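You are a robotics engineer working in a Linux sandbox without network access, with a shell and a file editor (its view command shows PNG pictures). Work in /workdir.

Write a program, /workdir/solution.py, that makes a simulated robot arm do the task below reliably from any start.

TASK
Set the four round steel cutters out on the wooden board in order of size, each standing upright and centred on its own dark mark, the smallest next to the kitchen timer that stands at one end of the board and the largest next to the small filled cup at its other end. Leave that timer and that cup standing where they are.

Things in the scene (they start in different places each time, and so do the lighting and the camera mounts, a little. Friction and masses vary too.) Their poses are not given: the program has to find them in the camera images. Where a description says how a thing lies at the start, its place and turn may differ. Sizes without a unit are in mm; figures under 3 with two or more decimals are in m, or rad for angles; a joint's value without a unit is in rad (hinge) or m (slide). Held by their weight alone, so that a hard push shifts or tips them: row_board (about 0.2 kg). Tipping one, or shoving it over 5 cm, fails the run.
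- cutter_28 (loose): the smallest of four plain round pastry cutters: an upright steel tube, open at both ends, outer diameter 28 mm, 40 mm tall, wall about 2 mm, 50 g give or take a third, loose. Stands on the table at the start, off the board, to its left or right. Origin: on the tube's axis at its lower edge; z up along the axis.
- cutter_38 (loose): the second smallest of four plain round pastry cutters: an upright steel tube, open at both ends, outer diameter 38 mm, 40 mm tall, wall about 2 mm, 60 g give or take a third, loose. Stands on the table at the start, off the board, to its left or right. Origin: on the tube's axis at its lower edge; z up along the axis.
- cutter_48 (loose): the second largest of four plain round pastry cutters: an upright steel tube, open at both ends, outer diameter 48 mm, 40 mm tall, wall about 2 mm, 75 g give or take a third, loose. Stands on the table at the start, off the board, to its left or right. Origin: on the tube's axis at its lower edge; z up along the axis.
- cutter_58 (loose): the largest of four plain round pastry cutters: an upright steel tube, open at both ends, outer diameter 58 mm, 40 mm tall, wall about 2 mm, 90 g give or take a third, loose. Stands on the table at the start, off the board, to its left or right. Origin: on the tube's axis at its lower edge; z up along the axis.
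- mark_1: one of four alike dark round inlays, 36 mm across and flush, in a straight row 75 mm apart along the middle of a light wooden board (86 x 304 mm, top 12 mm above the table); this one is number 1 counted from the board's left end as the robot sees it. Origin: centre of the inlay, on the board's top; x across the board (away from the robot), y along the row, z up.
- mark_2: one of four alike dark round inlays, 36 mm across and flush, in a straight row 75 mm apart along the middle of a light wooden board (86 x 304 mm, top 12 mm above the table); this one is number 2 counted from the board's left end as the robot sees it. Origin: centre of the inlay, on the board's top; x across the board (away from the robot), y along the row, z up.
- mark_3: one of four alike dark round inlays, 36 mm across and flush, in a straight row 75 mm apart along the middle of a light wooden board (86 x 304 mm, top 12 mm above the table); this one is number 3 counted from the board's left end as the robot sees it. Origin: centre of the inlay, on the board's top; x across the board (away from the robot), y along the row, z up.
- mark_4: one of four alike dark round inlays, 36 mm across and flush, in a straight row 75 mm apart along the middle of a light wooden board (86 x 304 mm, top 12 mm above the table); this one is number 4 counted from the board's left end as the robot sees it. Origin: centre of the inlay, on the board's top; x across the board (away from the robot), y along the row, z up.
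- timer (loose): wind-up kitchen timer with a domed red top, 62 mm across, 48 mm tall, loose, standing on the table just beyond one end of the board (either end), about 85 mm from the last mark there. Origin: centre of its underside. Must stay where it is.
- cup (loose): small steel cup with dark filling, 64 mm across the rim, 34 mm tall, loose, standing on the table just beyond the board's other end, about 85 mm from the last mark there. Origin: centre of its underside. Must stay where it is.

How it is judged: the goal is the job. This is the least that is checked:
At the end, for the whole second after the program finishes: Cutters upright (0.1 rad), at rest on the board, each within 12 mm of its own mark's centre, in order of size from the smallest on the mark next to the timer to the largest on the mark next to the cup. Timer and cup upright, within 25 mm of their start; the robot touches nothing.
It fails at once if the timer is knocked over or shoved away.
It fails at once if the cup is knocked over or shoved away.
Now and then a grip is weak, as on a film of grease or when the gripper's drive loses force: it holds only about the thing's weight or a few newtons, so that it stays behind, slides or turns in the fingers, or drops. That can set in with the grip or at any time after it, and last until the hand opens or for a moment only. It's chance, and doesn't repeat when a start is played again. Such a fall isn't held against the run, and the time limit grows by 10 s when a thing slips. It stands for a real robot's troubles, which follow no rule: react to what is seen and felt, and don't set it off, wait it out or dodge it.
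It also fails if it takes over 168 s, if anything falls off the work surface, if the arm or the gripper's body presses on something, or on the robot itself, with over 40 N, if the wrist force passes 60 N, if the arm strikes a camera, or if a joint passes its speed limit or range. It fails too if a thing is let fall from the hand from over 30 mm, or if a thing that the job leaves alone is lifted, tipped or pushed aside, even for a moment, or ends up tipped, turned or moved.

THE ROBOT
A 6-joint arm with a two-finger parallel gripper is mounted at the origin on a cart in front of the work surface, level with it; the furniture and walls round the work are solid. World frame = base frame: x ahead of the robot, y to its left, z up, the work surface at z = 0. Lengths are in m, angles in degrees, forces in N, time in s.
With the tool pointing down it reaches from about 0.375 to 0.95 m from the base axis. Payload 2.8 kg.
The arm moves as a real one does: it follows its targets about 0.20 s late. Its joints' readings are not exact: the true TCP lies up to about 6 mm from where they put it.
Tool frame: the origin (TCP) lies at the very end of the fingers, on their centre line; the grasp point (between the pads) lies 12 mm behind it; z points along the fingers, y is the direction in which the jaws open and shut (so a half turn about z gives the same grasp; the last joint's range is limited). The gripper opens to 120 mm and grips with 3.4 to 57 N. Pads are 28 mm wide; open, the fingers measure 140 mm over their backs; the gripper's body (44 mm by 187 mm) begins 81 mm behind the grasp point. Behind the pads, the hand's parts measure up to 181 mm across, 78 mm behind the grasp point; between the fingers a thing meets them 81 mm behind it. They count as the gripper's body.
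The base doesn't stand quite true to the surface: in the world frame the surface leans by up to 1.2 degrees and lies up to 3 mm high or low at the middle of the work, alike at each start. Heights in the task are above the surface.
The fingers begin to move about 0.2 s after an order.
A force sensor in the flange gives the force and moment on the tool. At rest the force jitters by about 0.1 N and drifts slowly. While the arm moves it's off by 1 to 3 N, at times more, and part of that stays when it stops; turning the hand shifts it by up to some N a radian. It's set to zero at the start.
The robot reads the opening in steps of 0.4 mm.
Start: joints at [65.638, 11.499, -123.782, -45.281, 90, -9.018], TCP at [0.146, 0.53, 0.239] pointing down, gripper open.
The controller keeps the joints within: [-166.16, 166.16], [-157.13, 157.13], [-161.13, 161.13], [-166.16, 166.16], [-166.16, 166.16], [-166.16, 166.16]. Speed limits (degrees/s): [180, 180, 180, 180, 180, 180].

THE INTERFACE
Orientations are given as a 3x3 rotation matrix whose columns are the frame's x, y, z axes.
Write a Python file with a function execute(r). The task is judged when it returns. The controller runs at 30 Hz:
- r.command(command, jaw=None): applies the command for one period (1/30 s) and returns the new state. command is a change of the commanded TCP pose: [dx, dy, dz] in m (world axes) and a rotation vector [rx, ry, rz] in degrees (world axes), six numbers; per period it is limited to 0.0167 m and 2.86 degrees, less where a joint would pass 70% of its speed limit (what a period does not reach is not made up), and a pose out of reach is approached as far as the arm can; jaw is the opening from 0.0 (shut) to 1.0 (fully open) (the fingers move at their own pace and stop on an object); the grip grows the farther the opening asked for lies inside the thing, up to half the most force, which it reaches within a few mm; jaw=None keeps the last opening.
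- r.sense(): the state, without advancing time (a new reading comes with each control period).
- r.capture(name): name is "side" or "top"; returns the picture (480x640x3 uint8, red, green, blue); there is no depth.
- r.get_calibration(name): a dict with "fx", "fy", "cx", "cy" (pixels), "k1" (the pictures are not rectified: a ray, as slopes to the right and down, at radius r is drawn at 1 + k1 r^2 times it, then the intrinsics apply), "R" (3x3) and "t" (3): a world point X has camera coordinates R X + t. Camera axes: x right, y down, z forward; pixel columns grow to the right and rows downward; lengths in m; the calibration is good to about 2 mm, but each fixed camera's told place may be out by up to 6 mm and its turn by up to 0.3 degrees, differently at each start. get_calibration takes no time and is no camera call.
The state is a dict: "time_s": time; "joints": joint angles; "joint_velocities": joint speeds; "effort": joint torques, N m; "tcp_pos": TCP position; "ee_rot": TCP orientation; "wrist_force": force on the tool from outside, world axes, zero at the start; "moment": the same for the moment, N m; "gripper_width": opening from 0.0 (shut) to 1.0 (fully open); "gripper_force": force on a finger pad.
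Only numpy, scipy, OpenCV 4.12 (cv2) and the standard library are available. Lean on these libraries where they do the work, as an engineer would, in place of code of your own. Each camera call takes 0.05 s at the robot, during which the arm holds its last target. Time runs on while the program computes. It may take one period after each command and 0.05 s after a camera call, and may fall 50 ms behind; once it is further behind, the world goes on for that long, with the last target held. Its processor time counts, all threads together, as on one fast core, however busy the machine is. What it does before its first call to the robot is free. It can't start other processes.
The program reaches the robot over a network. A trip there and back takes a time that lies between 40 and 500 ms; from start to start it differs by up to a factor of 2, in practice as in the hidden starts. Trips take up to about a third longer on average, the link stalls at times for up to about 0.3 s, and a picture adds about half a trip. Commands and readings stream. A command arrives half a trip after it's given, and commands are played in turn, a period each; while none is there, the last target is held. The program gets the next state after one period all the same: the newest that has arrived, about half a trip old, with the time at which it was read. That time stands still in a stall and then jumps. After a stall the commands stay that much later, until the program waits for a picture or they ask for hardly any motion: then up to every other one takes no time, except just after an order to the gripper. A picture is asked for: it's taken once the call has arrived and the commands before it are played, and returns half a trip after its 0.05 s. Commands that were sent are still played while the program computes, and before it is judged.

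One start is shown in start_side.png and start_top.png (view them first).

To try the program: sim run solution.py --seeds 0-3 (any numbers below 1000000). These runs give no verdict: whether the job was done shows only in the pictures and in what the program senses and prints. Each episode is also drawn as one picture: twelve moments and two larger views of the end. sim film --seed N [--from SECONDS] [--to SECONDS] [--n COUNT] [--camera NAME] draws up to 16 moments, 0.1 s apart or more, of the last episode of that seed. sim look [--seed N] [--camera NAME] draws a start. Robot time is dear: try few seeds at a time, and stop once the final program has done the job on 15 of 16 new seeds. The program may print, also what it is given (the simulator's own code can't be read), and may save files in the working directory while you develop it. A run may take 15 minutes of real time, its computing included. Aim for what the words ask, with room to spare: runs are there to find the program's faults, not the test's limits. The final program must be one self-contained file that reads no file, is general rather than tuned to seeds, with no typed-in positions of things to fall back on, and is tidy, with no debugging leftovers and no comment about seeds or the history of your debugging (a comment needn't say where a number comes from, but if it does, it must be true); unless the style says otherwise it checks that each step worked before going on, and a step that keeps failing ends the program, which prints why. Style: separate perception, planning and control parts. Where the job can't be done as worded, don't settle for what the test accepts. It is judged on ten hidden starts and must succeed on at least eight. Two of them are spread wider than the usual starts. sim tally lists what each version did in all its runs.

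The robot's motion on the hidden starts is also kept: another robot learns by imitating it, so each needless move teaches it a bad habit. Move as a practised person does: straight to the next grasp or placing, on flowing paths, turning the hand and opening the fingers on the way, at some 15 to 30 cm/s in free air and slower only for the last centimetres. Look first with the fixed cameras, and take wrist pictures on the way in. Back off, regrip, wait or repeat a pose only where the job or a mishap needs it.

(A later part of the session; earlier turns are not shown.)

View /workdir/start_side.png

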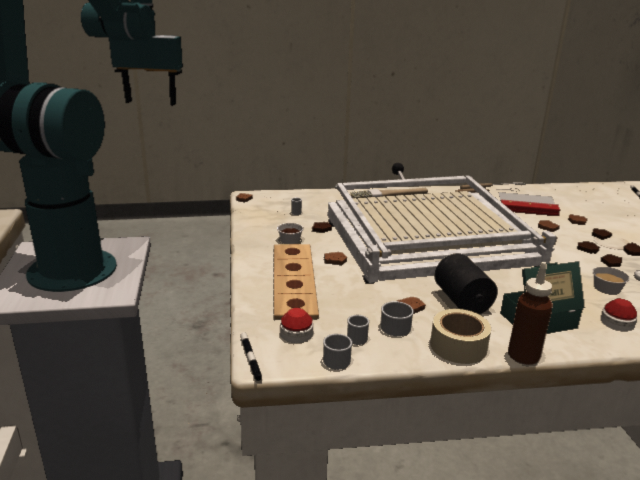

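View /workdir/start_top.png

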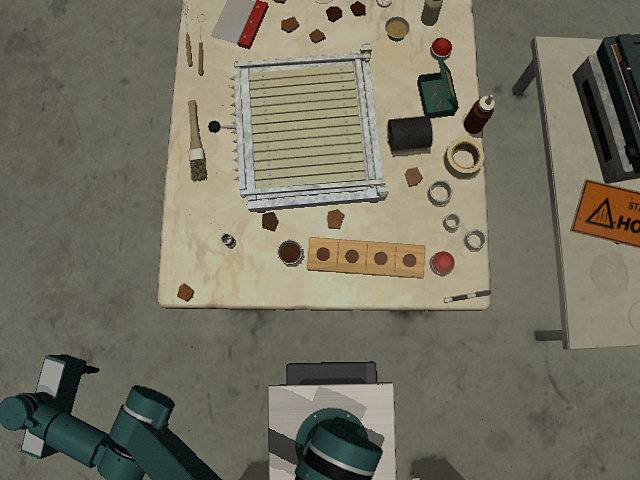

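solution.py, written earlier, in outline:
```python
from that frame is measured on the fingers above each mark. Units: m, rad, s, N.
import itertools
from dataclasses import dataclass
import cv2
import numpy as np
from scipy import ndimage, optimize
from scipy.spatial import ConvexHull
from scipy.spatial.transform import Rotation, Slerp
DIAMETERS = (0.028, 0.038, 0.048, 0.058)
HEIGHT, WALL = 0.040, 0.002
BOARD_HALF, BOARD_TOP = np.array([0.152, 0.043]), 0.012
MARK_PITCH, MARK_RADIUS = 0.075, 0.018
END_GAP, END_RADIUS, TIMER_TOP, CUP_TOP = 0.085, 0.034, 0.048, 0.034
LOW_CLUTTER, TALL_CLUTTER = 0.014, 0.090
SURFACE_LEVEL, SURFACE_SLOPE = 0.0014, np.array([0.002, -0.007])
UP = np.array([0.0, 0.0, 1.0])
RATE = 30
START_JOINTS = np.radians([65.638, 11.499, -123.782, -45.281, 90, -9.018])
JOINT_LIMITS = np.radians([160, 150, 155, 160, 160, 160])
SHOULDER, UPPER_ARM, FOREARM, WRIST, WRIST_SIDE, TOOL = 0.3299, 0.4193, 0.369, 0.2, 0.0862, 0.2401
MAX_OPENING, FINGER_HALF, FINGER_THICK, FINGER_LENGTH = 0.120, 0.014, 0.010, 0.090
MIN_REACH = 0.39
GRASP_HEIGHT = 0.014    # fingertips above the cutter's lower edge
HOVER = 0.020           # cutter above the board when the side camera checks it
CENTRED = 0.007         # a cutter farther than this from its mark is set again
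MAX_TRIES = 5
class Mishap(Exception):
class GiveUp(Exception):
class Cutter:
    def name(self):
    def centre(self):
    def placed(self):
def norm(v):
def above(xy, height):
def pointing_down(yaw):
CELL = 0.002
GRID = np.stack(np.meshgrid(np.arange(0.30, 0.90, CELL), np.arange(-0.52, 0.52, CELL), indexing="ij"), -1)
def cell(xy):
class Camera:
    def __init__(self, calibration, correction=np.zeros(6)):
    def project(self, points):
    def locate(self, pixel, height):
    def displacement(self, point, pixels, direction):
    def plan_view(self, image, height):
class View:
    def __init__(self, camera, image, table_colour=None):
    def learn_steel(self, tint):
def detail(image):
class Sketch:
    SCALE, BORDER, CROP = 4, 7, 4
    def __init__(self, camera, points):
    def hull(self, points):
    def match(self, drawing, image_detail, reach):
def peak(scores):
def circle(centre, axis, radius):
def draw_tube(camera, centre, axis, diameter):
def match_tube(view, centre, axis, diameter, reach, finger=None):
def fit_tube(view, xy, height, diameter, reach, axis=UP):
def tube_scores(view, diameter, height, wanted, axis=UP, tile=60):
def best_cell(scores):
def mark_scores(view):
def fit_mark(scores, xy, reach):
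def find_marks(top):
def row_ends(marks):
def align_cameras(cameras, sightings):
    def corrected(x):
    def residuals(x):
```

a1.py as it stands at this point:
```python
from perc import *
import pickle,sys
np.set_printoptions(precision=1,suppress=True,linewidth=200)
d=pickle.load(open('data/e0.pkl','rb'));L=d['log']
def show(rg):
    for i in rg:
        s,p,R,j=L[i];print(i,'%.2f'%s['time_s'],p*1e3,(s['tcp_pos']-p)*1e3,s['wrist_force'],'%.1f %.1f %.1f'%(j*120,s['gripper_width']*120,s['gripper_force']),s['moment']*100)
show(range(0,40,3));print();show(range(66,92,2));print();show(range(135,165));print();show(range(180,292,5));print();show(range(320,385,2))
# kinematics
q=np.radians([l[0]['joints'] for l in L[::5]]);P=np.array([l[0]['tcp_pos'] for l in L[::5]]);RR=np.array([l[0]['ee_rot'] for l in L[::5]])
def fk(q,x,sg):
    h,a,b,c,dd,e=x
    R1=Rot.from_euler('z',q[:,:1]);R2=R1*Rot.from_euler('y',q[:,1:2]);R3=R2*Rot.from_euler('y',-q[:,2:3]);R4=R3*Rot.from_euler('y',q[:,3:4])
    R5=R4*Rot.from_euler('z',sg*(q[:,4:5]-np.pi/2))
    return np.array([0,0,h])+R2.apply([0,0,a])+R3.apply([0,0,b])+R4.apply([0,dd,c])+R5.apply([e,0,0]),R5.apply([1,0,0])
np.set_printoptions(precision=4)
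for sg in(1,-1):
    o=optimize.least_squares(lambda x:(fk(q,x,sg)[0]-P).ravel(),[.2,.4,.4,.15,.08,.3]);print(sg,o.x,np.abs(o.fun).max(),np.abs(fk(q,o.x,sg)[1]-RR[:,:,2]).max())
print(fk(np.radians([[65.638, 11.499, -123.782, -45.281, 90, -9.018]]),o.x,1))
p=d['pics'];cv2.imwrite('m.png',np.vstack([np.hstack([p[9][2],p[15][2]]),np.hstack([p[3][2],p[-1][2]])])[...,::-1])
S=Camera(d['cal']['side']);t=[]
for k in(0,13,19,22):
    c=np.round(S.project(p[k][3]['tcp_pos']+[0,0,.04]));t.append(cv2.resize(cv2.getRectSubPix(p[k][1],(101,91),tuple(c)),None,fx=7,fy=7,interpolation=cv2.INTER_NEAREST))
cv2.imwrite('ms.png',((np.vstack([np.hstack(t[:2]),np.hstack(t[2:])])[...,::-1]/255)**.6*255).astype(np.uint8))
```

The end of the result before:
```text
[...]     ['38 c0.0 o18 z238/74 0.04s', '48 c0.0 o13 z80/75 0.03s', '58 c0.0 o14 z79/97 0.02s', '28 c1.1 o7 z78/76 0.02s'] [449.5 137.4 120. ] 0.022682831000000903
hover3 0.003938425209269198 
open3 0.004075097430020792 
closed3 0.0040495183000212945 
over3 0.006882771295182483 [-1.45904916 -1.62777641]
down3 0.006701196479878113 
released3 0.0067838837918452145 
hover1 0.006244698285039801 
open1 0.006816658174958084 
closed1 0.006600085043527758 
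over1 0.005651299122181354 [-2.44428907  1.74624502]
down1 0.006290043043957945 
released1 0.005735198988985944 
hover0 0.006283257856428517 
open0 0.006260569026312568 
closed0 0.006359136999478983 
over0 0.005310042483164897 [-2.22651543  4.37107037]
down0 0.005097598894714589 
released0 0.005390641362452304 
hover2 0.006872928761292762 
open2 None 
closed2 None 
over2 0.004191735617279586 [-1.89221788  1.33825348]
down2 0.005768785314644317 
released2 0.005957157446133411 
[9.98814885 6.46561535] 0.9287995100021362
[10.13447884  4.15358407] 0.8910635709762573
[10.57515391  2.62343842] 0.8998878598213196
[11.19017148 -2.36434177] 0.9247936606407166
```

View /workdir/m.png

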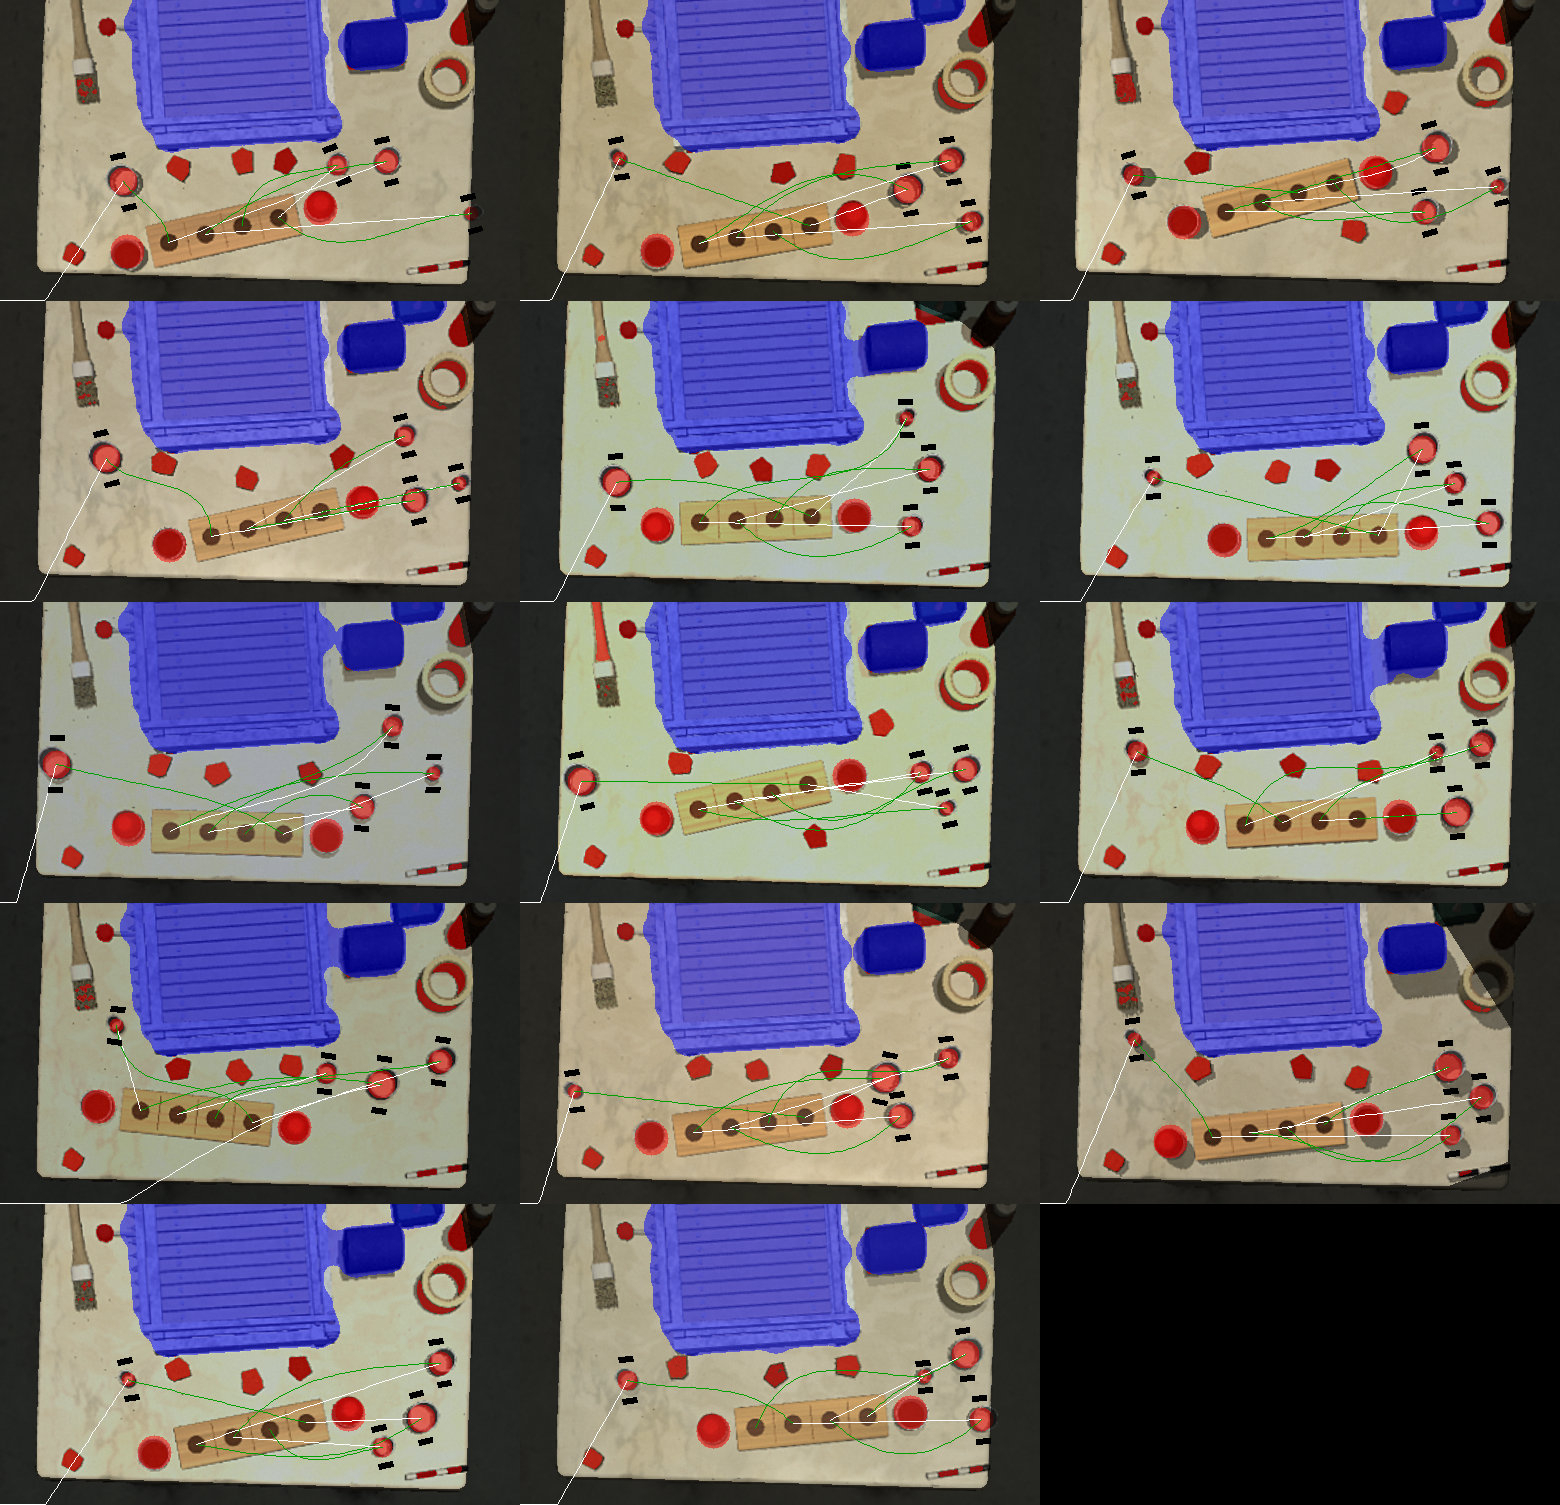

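```bash
cd /workdir; cat solution.py rec_tail.py > dev.py; time sim run dev.py --seeds 0,2,10,11
```

```text
seed 0: ran (33.87 s, 0.52 s of it while the program computed)
  peaks (forces smoothed over 0.04 s; joint_speed as a share of its limit): {'wrist_N': 32.24, 'joint_speed': 0.25}
  printed:
       see_fingers 8.6
       see_held [-0.7  2.9]
       set_down the 58 mm cutter t 7.5 True n 30 dz 2.1 F 21.1 from [537. 272.] to [416. 181.]
       see_fingers 1.5
       see_held [-1.4  4.4]
       set_down the 48 mm cutter t 15.3 True n 29 dz 7.5 F 25.1 from [ 577. -255.] to [433. 108.]
       see_fingers -3.7
       see_held [-1.6  5. ]
       set_down the 28 mm cutter t 23.5 True n 31 dz 6.2 F 14.1 from [ 473. -425.] to [466. -38.]
       see_fingers 1.1
       see_held [-1.1  2.8]
       set_down the 38 mm cutter t 29.9 True n 29 dz 1.8 F 16.8 from [ 571. -155.] to [449.  35.]
    Done: the cutters are seen 3.7, 1.2, 0.2, 0.9 mm from their marks.
    r44723
seed 2: ran (48.75 s, 0.6 s of it while the program computed)
  peaks (forces smoothed over 0.04 s; joint_speed as a share of its limit): {'wrist_N': 33.51, 'joint_speed': 0.25}
  printed:
    5.7 s: the 38 mm cutter slipped out
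       see_fingers 8.8
       see_held [-0.3  3.5]
       set_down the 38 mm cutter t 13.8 True n 35 dz 1.9 F 17.3 from [563. 333.] to [516.   2.]
       see_fingers 1.6
       see_held [-1.4  5.8]
       set_down the 58 mm cutter t 21.6 True n 33 dz 7.4 F 21.9 from [ 605. -271.] to [477. 147.]
       see_fingers -4.1
       see_held [-1.2  7.3]
       set_down the 48 mm cutter t 29.4 True n 35 dz 7.4 F 18.9 from [ 477. -250.] to [496.  75.]
       see_fingers -0.0
       see_held [-1.2  4.1]
       set_down the 28 mm cutter t 37.5 True n 33 dz 4.9 F 6.1 from [ 527. -396.] to [535. -71.]
       see_fingers 2.0
       see_held [-0.9  6.1]
       set_down the 48 mm cutter t 44.8 True n 31 dz 6.5 F 12.3 from [504.  77.] to [496.  75.]
    Done: the cutters are seen 5.5, 4.6, 3.5, 3.8 mm from their marks.
    r89252
seed 10: ran (40.68 s, 0.55 s of it while the program computed)
  peaks (forces smoothed over 0.04 s; joint_speed as a share of its limit): {'wrist_N': 31.25, 'joint_speed': 0.23}
  printed:
       see_fingers None
       see_held [4.5 0.7]
       set_down the 28 mm cutter t 9.1 True n 34 dz 2.6 F 20.2 from [525. 410.] to [473. -51.]
       see_fingers 7.4
       see_held [-0.5  3.1]
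       set_down the 38 mm cutter t 17.2 True n 35 dz 2.1 F 17.7 from [ 590. -338.] to [463.  23.]
       see_fingers -0.5
       see_held [-1.3  4.8]
       set_down the 58 mm cutter t 25.3 True n 34 dz 6.3 F 17.4 from [ 550. -211.] to [442. 171.]
       see_fingers -2.9
       see_held None
       set_down the 48 mm cutter t 36.3 True n 116 dz -6.9 F 9.2 from [ 474. -241.] to [452.  97.]
    Done: the cutters are seen 3.2, 3.0, 3.8, 3.8 mm from their marks.
    r24058
seed 11: ran (36.0 s, 0.54 s of it while the program computed)
  peaks (forces smoothed over 0.04 s; joint_speed as a share of its limit): {'wrist_N': 36.4, 'joint_speed': 0.25}
  printed:
       see_fingers 2.9
       see_held [-0.7  2.4]
       set_down the 28 mm cutter t 8.5 True n 31 dz 3.1 F 25.1 from [628. 330.] to [433. 174.]
       see_fingers -2.2
       see_held [-1.5  3.8]
       set_down the 38 mm cutter t 16.7 True n 33 dz 0.5 F 11.1 from [ 436. -302.] to [441.  99.]
       see_fingers 0.3
       see_held [-1.9  3. ]
       set_down the 48 mm cutter t 25.1 True n 33 dz 1.5 F 19.4 from [ 511. -364.] to [449.  25.]
       see_fingers 3.7
       see_held [-1.3  3.8]
       set_down the 58 mm cutter t 32.3 True n 32 dz 1.9 F 24.9 from [ 572. -297.] to [458. -50.]
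    Done: the cutters are seen 2.2, 3.7, 4.8, 1.2 mm from their marks.
    r29273
seed 0 drawn, picture: /workdir/pics/film_19_0.png
seed 2 drawn, picture: /workdir/pics/film_19_2.png
seed 10 drawn, picture: /workdir/pics/film_19_10.png
seed 11 drawn, picture: /workdir/pics/film_19_11.png
4 run

real	3m13.146s
user	0m0.037s
sys	0m0.016s
```

```bash
cd /workdir; cat > a3.py <<'E'
from solution import *
import pickle,sys
np.set_printoptions(precision=1,suppress=True,linewidth=200)
def load(n):
    d=pickle.load(open(f'data/{n}.pkl','rb'))
    d['cmd']=arm_frames(START_JOINTS)[0][-1]+np.cumsum([l[1][:3] for l in d['log']],0);return d
def show(d,rg):
    for i in rg:
        if i>=len(d['log']):break
        s,c,j=d['log'][i];print(i,'%.2f'%s['time_s'],d['cmd'][i]*1e3,(s['tcp_pos']-d['cmd'][i])*1e3,s['wrist_force'],'%.1f %.1f %.1f'%(j*120,s['gripper_width']*120,s['gripper_force']))
if __name__=='__main__':
    d=load('r44723');n=d['pics'][3][3];show(d,range(n-10,n));s=d['pics'][3][2];print(s['time_s'],s['tcp_pos']*1e3);show(d,range(n,n+55,2))
    d=load('r89252');print();show(d,range(70,135,2))
    rows=[]
    for n in sys.argv[1:]:
        d=load(n);p=d['pics'];T,S=View(Camera(d['cal']['top']),p[0][1]),View(Camera(d['cal']['side']),p[1][1]);sc=Scene(T,S);t=[]
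        for k,D,c,pos,R in d['held'][:4]:
            c0=np.round(S.camera.project(pos));v=View(S.camera,p[k][1],S.table_colour)
            f=lambda a:cv2.resize(cv2.getRectSubPix(a,(61,71),tuple(c0)),None,fx=3,fy=3,interpolation=0)
            t+=[f(p[k][1])[...,::-1],np.repeat(np.clip((f(v.light)+2)*120,0,255).astype(np.uint8)[...,None],3,2)]
            print(n,'finger light %.2f'%np.median(cv2.getRectSubPix(v.light,(3,9),tuple(S.camera.project(finger_boxes(pos,Rotation.from_matrix(R),D)[0].mean(0))))),'cutter %.2f %.2f'%tuple(np.median(cv2.getRectSubPix(a,(5,5),tuple(S.camera.project(c)))) for a in(v.light,v.warmth)),'tint %.2f'%S.tint)
        rows.append(np.hstack(t))
        v=View(T.camera,p[-1][1],T.table_colour);u=pointing_down(sc.row_yaw).as_matrix()[:2,:2]
        for c in sc.cutters:
            xy,s=fit_tube(v,c.mark,.032,c.diameter,5);print('   travel y %.0f'%((c.mark-c.xy)[1]*1e3),'along,across',(xy-c.mark)@u*1e3,round(s,2))
    cv2.imwrite('m.png',np.vstack(rows))
E
python3 a3.py r44723 r89252 r24058 r29273
```

View /workdir/m.png

View /workdir/pics/film_19_2.png

```text
355 13.57 [424.3 106.1  52.7] [ 50.8 -69.   40. ] [-3.1  0.  -1. ] 38.0 46.7 28.5
356 13.60 [424.3 106.1  51.1] [ 46.2 -61.3  39.3] [-2.6  0.1 -1.6] 38.0 46.7 28.5
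357 13.63 [424.3 106.1  49.8] [ 41.5 -53.7  38.1] [-3.3 -0.4 -1.8] 38.0 46.7 28.5
358 13.66 [424.3 106.1  48.9] [ 38.  -48.2  37.3] [-2.5  0.2 -0.5] 38.0 46.7 28.5
359 13.67 [424.3 106.1  48.3] [ 36.9 -46.3  37.3] [-1.9  0.8 -0.5] 38.0 46.7 28.5
360 13.70 [424.3 106.1  47.9] [ 32.2 -39.3  35.2] [-2.7 -0.1 -1.4] 38.0 46.7 28.5
361 13.73 [424.3 106.1  47.6] [ 27.8 -32.8  32.8] [-2.8  0.5 -0.4] 38.0 46.7 28.5
362 13.81 [424.3 106.1  47.5] [ 19.1 -20.4  26.8] [-4.1  0.2 -0.4] 38.0 46.7 28.5
363 13.84 [424.3 106.1  47.5] [ 16.  -16.1  24.1] [-3.5  0.3 -0.4] 38.0 46.7 28.5
364 13.88 [424.3 106.1  47.5] [ 13.5 -12.7  21.4] [-3.4  1.6 -1. ] 38.0 46.7 28.5
14.3 [426.3 104.9  49.2]
365 14.33 [424.3 106.1  47.4] [ 1.7 -0.9  1.5] [-2.5 -0.2 -0.9] 38.0 46.7 28.5
367 14.41 [424.3 106.1  46.2] [ 1.2 -0.6  2.3] [-2.2 -0.4 -0.6] 38.0 46.7 28.5
369 14.46 [424.2 106.1  42.8] [ 0.9 -0.4  5.5] [-2.3 -0.6 -0.9] 38.0 46.7 28.5
371 14.53 [424.2 106.1  38.3] [ 0.7 -0.2  9.7] [-2.5 -0.3 -0.3] 38.0 46.7 28.5
373 14.62 [424.2 106.1  34.5] [ 0.5 -0.1 13.3] [-2.4 -0.5 -0.9] 38.0 46.7 28.5
375 14.67 [424.2 106.1  31.7] [ 0.4 -0.1 16. ] [-2.3 -0.4 -0.9] 38.0 46.7 28.5
377 14.73 [424.2 106.1  29.4] [ 0.4 -0.  18.2] [-2.4 -0.2 -0.8] 38.0 46.7 28.5
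379 14.82 [424.2 106.1  27.5] [ 0.2  0.  18.6] [-2.5 -0.1 -0.2] 38.0 46.7 28.5
381 14.88 [424.2 106.1  26.7] [-0.5  0.  17. ] [-2.  -0.6 -0.7] 38.0 46.7 28.5
383 14.94 [424.2 106.1  26.6] [-1.9 -0.1 13.2] [-2.8 -0.1 -0.8] 38.0 46.7 28.5
385 15.00 [424.2 106.1  26.2] [-3.2 -0.1 10.1] [-3.   0.  -1.3] 38.0 46.7 28.5
387 15.06 [424.2 106.1  25.8] [-3.8 -0.2  7.5] [-3.5  0.2 -0.7] 38.0 46.7 28.5
389 15.11 [424.2 106.1  25.4] [-3.1 -0.2  6. ] [-3.   0.2 -0.4] 38.0 46.7 28.5
391 15.21 [424.2 106.1  26.7] [0.3 0.  3.8] [-6.  -0.3 18. ] 38.0 46.7 28.5
393 15.28 [424.2 106.1  29.8] [1.7 0.1 0.8] [-7.2 -0.3 24.3] 38.0 46.7 28.5
395 15.35 [424.2 106.1  29.8] [2.5 0.1 0.7] [-7.5 -0.7 26.1] 66.0 46.7 28.5
397 15.39 [424.2 106.1  29.8] [2.8 0.1 0.6] [-8.3 -0.6 28.2] 66.0 46.7 28.6
399 15.48 [424.2 106.1  29.8] [3.3 0.2 0.5] [-10.3  -0.2  32.4] 66.0 46.7 28.7
401 15.55 [424.2 106.1  29.8] [3.4 0.2 0.4] [-9.4 -1.  31.6] 66.0 46.7 28.7
403 15.62 [424.2 106.1  29.8] [3.5 0.2 0.4] [-7.6 -0.7 30.2] 66.0 46.7 28.7
405 15.66 [424.2 106.1  29.8] [3.4 0.2 0.4] [-6.4 -0.4 25.4] 66.0 46.7 28.6
407 15.68 [424.2 106.1  29.8] [3.4 0.1 0.5] [-4.9 -0.1 21. ] 66.0 46.7 28.6
409 15.75 [424.2 106.1  29.8] [3.3 0.2 0.5] [ 0.4 -0.1  7.7] 66.0 47.1 3.6
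411 15.87 [424.2 106.1  29.8] [ 0.3  0.1 -2.1] [-1.5  1.3  0.2] 66.0 63.2 0.0
413 15.93 [424.2 106.1  30.5] [-0.4 -0.  -2.5] [-3.   1.  -0.6] 66.0 65.4 0.0
415 16.01 [424.2 106.1  33. ] [ 0.3 -0.1 -4.3] [-2.6  0.3  0.7] 66.0 65.8 0.0
417 16.08 [424.2 106.1  38.3] [ 0.2  0.1 -9.2] [-2.6  0.4 -0.3] 66.0 66.2 0.0
419 16.15 [424.2 106.   46.4] [  0.5   0.1 -16.9] [-2.8  0.1 -0.4] 66.0 66.2 0.0

70 3.61 [550.4 331.2  16.4] [-26.1  12.4  55.3] [ 0.1 -0.2  0.4] 74.0 74.0 0.0
72 3.67 [550.4 331.2  14.9] [-16.1   7.4  48.2] [ 0.5 -1.1  0.7] 74.0 74.0 0.0
74 3.74 [550.4 331.2  14.3] [-9.4  3.9 40. ] [ 0.4 -0.2  0.8] 74.0 74.0 0.0
76 3.82 [550.4 331.2  14.2] [-5.4  1.6 30.3] [0.  0.7 0.7] 74.0 74.0 0.0
78 3.88 [550.4 331.2  14.2] [-3.7  0.7 22.3] [0.  0.7 0.7] 28.0 74.0 0.0
80 3.91 [550.4 331.2  14.2] [-3.2  0.5 19.6] [0.  1.1 0.9] 28.0 74.0 0.0
82 3.98 [550.4 331.2  14.2] [-2.2  0.3 13.3] [0.4 0.8 0. ] 28.0 74.0 0.0
84 4.08 [550.4 331.2  14.2] [-1.4  0.2  5.9] [ 0.4 -0.2  0.4] 28.0 74.0 0.0
86 4.12 [550.4 331.2  14.2] [-1.1  0.2  4.1] [-0.6 -0.1  0.7] 28.0 74.0 0.0
88 4.17 [550.4 331.2  14.2] [-0.9  0.2  2.8] [-1.1  0.2  0.3] 28.0 74.0 0.0
90 4.23 [550.4 331.2  14.2] [-0.5  0.2  1.7] [-0.4  0.6  1. ] 28.0 74.0 0.0
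92 4.32 [550.4 331.2  14.2] [-0.2  0.2  1. ] [0.5 0.6 0.8] 28.0 74.0 0.0
94 4.39 [550.4 331.2  14.2] [-0.   0.2  0.7] [1.  0.3 1. ] 28.0 66.2 0.0
96 4.46 [550.4 331.2  14.2] [-0.1  0.1  0.5] [0.7 1.1 1. ] 28.0 49.7 0.0
98 4.54 [550.4 331.2  14.2] [0.  0.1 0.3] [0.7 0.3 1.2] 28.0 37.4 28.5
100 4.61 [550.4 331.2  14.9] [ 0.   0.1 -0.3] [0.4 0.6 2.3] 28.0 37.4 28.5
102 4.67 [550.4 331.2  17.4] [ 0.   0.1 -2.8] [0.2 0.5 3.1] 28.0 37.4 28.5
104 4.72 [550.4 331.2  22.7] [-0.   0.1 -8.2] [0.9 1.2 1.7] 28.0 36.3 21.3
106 4.73 [550.4 331.   30.8] [ -0.    0.2 -16.4] [1.1 1.  2.3] 28.0 36.3 12.0
108 4.73 [550.2 329.5  40.2] [  0.1   1.7 -25.8] [1.1 1.  2.3] 28.0 36.3 12.0
110 4.93 [549.7 324.5  48.8] [  0.5   6.6 -34.7] [1.1 0.6 0.9] 28.0 36.3 2.8
112 5.01 [548.6 314.6  55.3] [  1.5  16.5 -41.3] [1.  0.6 0.8] 28.0 36.3 2.8
114 5.08 [547.1 300.   60. ] [  3.1  31.  -45.9] [0.9 0.9 0.9] 28.0 36.3 2.8
116 5.14 [545.3 282.7  63.3] [  4.9  48.4 -49.2] [1.1 0.8 1.2] 28.0 36.3 2.8
118 5.21 [543.3 264.4  65.9] [  6.9  66.6 -51.8] [0.9 0.6 1. ] 28.0 36.3 2.8
120 5.28 [541.4 246.   68. ] [  8.7  84.9 -52.7] [-0.2  0.2 -1.1] 28.0 36.3 2.8
122 5.33 [539.4 227.6  69.8] [ 12.  103.9 -49.1] [-0.1  0.4 -1.9] 28.0 36.3 2.8
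124 5.40 [537.5 209.2  71.1] [ 16.  123.  -41.2] [0.7 1.8 0.2] 28.0 36.3 2.8
126 5.48 [535.5 190.7  72.2] [ 17.6 138.3 -31.1] [-0.4  2.  -0.2] 28.0 30.6 0.0
128 5.54 [534.  176.9  73. ] [ 18.6 147.3 -24.8] [-0.9  1.3  0.8] 28.0 28.8 0.0
130 5.58 [533.2 169.2  73.4] [ 19.1 149.6 -20.7] [-1.2  2.6  0.6] 28.0 28.4 0.0
132 5.65 [533.1 167.6  73.5] [ 18.1 139.4 -15.3] [0.4 1.8 0.1] 28.0 28.0 0.0
134 6.35 [532.7 167.5  73.7] [1.5 2.5 0.1] [0.2 0.5 0. ] 28.0 28.0 0.0
r44723 finger light -1.90 cutter -0.76 -0.19 tint -0.19
r44723 finger light -1.91 cutter -0.74 -0.19 tint -0.19
r44723 finger light -1.90 cutter -0.71 -0.19 tint -0.19
r44723 finger light -1.90 cutter -0.75 -0.19 tint -0.19
   travel y 386 along,across [-0.1  3.7] 0.75
   travel y 190 along,across [-0.7  1. ] 0.75
   travel y 363 along,across [0.2 0.2] 0.65
   travel y -91 along,across [-0.9  0.2] 0.66
r89252 finger light -1.94 cutter -0.64 -0.18 tint -0.18
r89252 finger light -1.90 cutter -0.66 -0.17 tint -0.18
r89252 finger light -1.94 cutter -0.64 -0.18 tint -0.18
r89252 finger light -1.94 cutter -0.65 -0.18 tint -0.18
   travel y 325 along,across [1.1 5.5] 0.73
   travel y -329 along,across [-4.1  2. ] 0.75
   travel y 325 along,across [0.6 3.5] 0.7
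   travel y 419 along,across [2.  3.2] 0.72
r24058 finger light -0.73 cutter -0.39 -0.15 tint -0.17
r24058 finger light -0.91 cutter -0.42 -0.17 tint -0.17
r24058 finger light -1.08 cutter -0.46 -0.19 tint -0.17
r24058 finger light -1.02 cutter -0.45 -0.19 tint -0.17
   travel y -462 along,across [-1.4  2.9] 0.6
   travel y 361 along,across [ 2.9 -0.7] 0.66
   travel y 339 along,across [0.9 3.7] 0.74
   travel y 383 along,across [3.3 1.9] 0.78
r29273 finger light -1.10 cutter -0.35 -0.16 tint -0.16
r29273 finger light -1.10 cutter -0.33 -0.17 tint -0.16
r29273 finger light -1.10 cutter -0.35 -0.17 tint -0.16
r29273 finger light -1.09 cutter -0.30 -0.17 tint -0.16
   travel y -156 along,across [-1.9 -1. ] 0.87
   travel y 401 along,across [2.3 3. ] 0.85
   travel y 388 along,across [1.2 4.6] 0.78
   travel y 248 along,across [ 0.8 -0.9] 0.74
```

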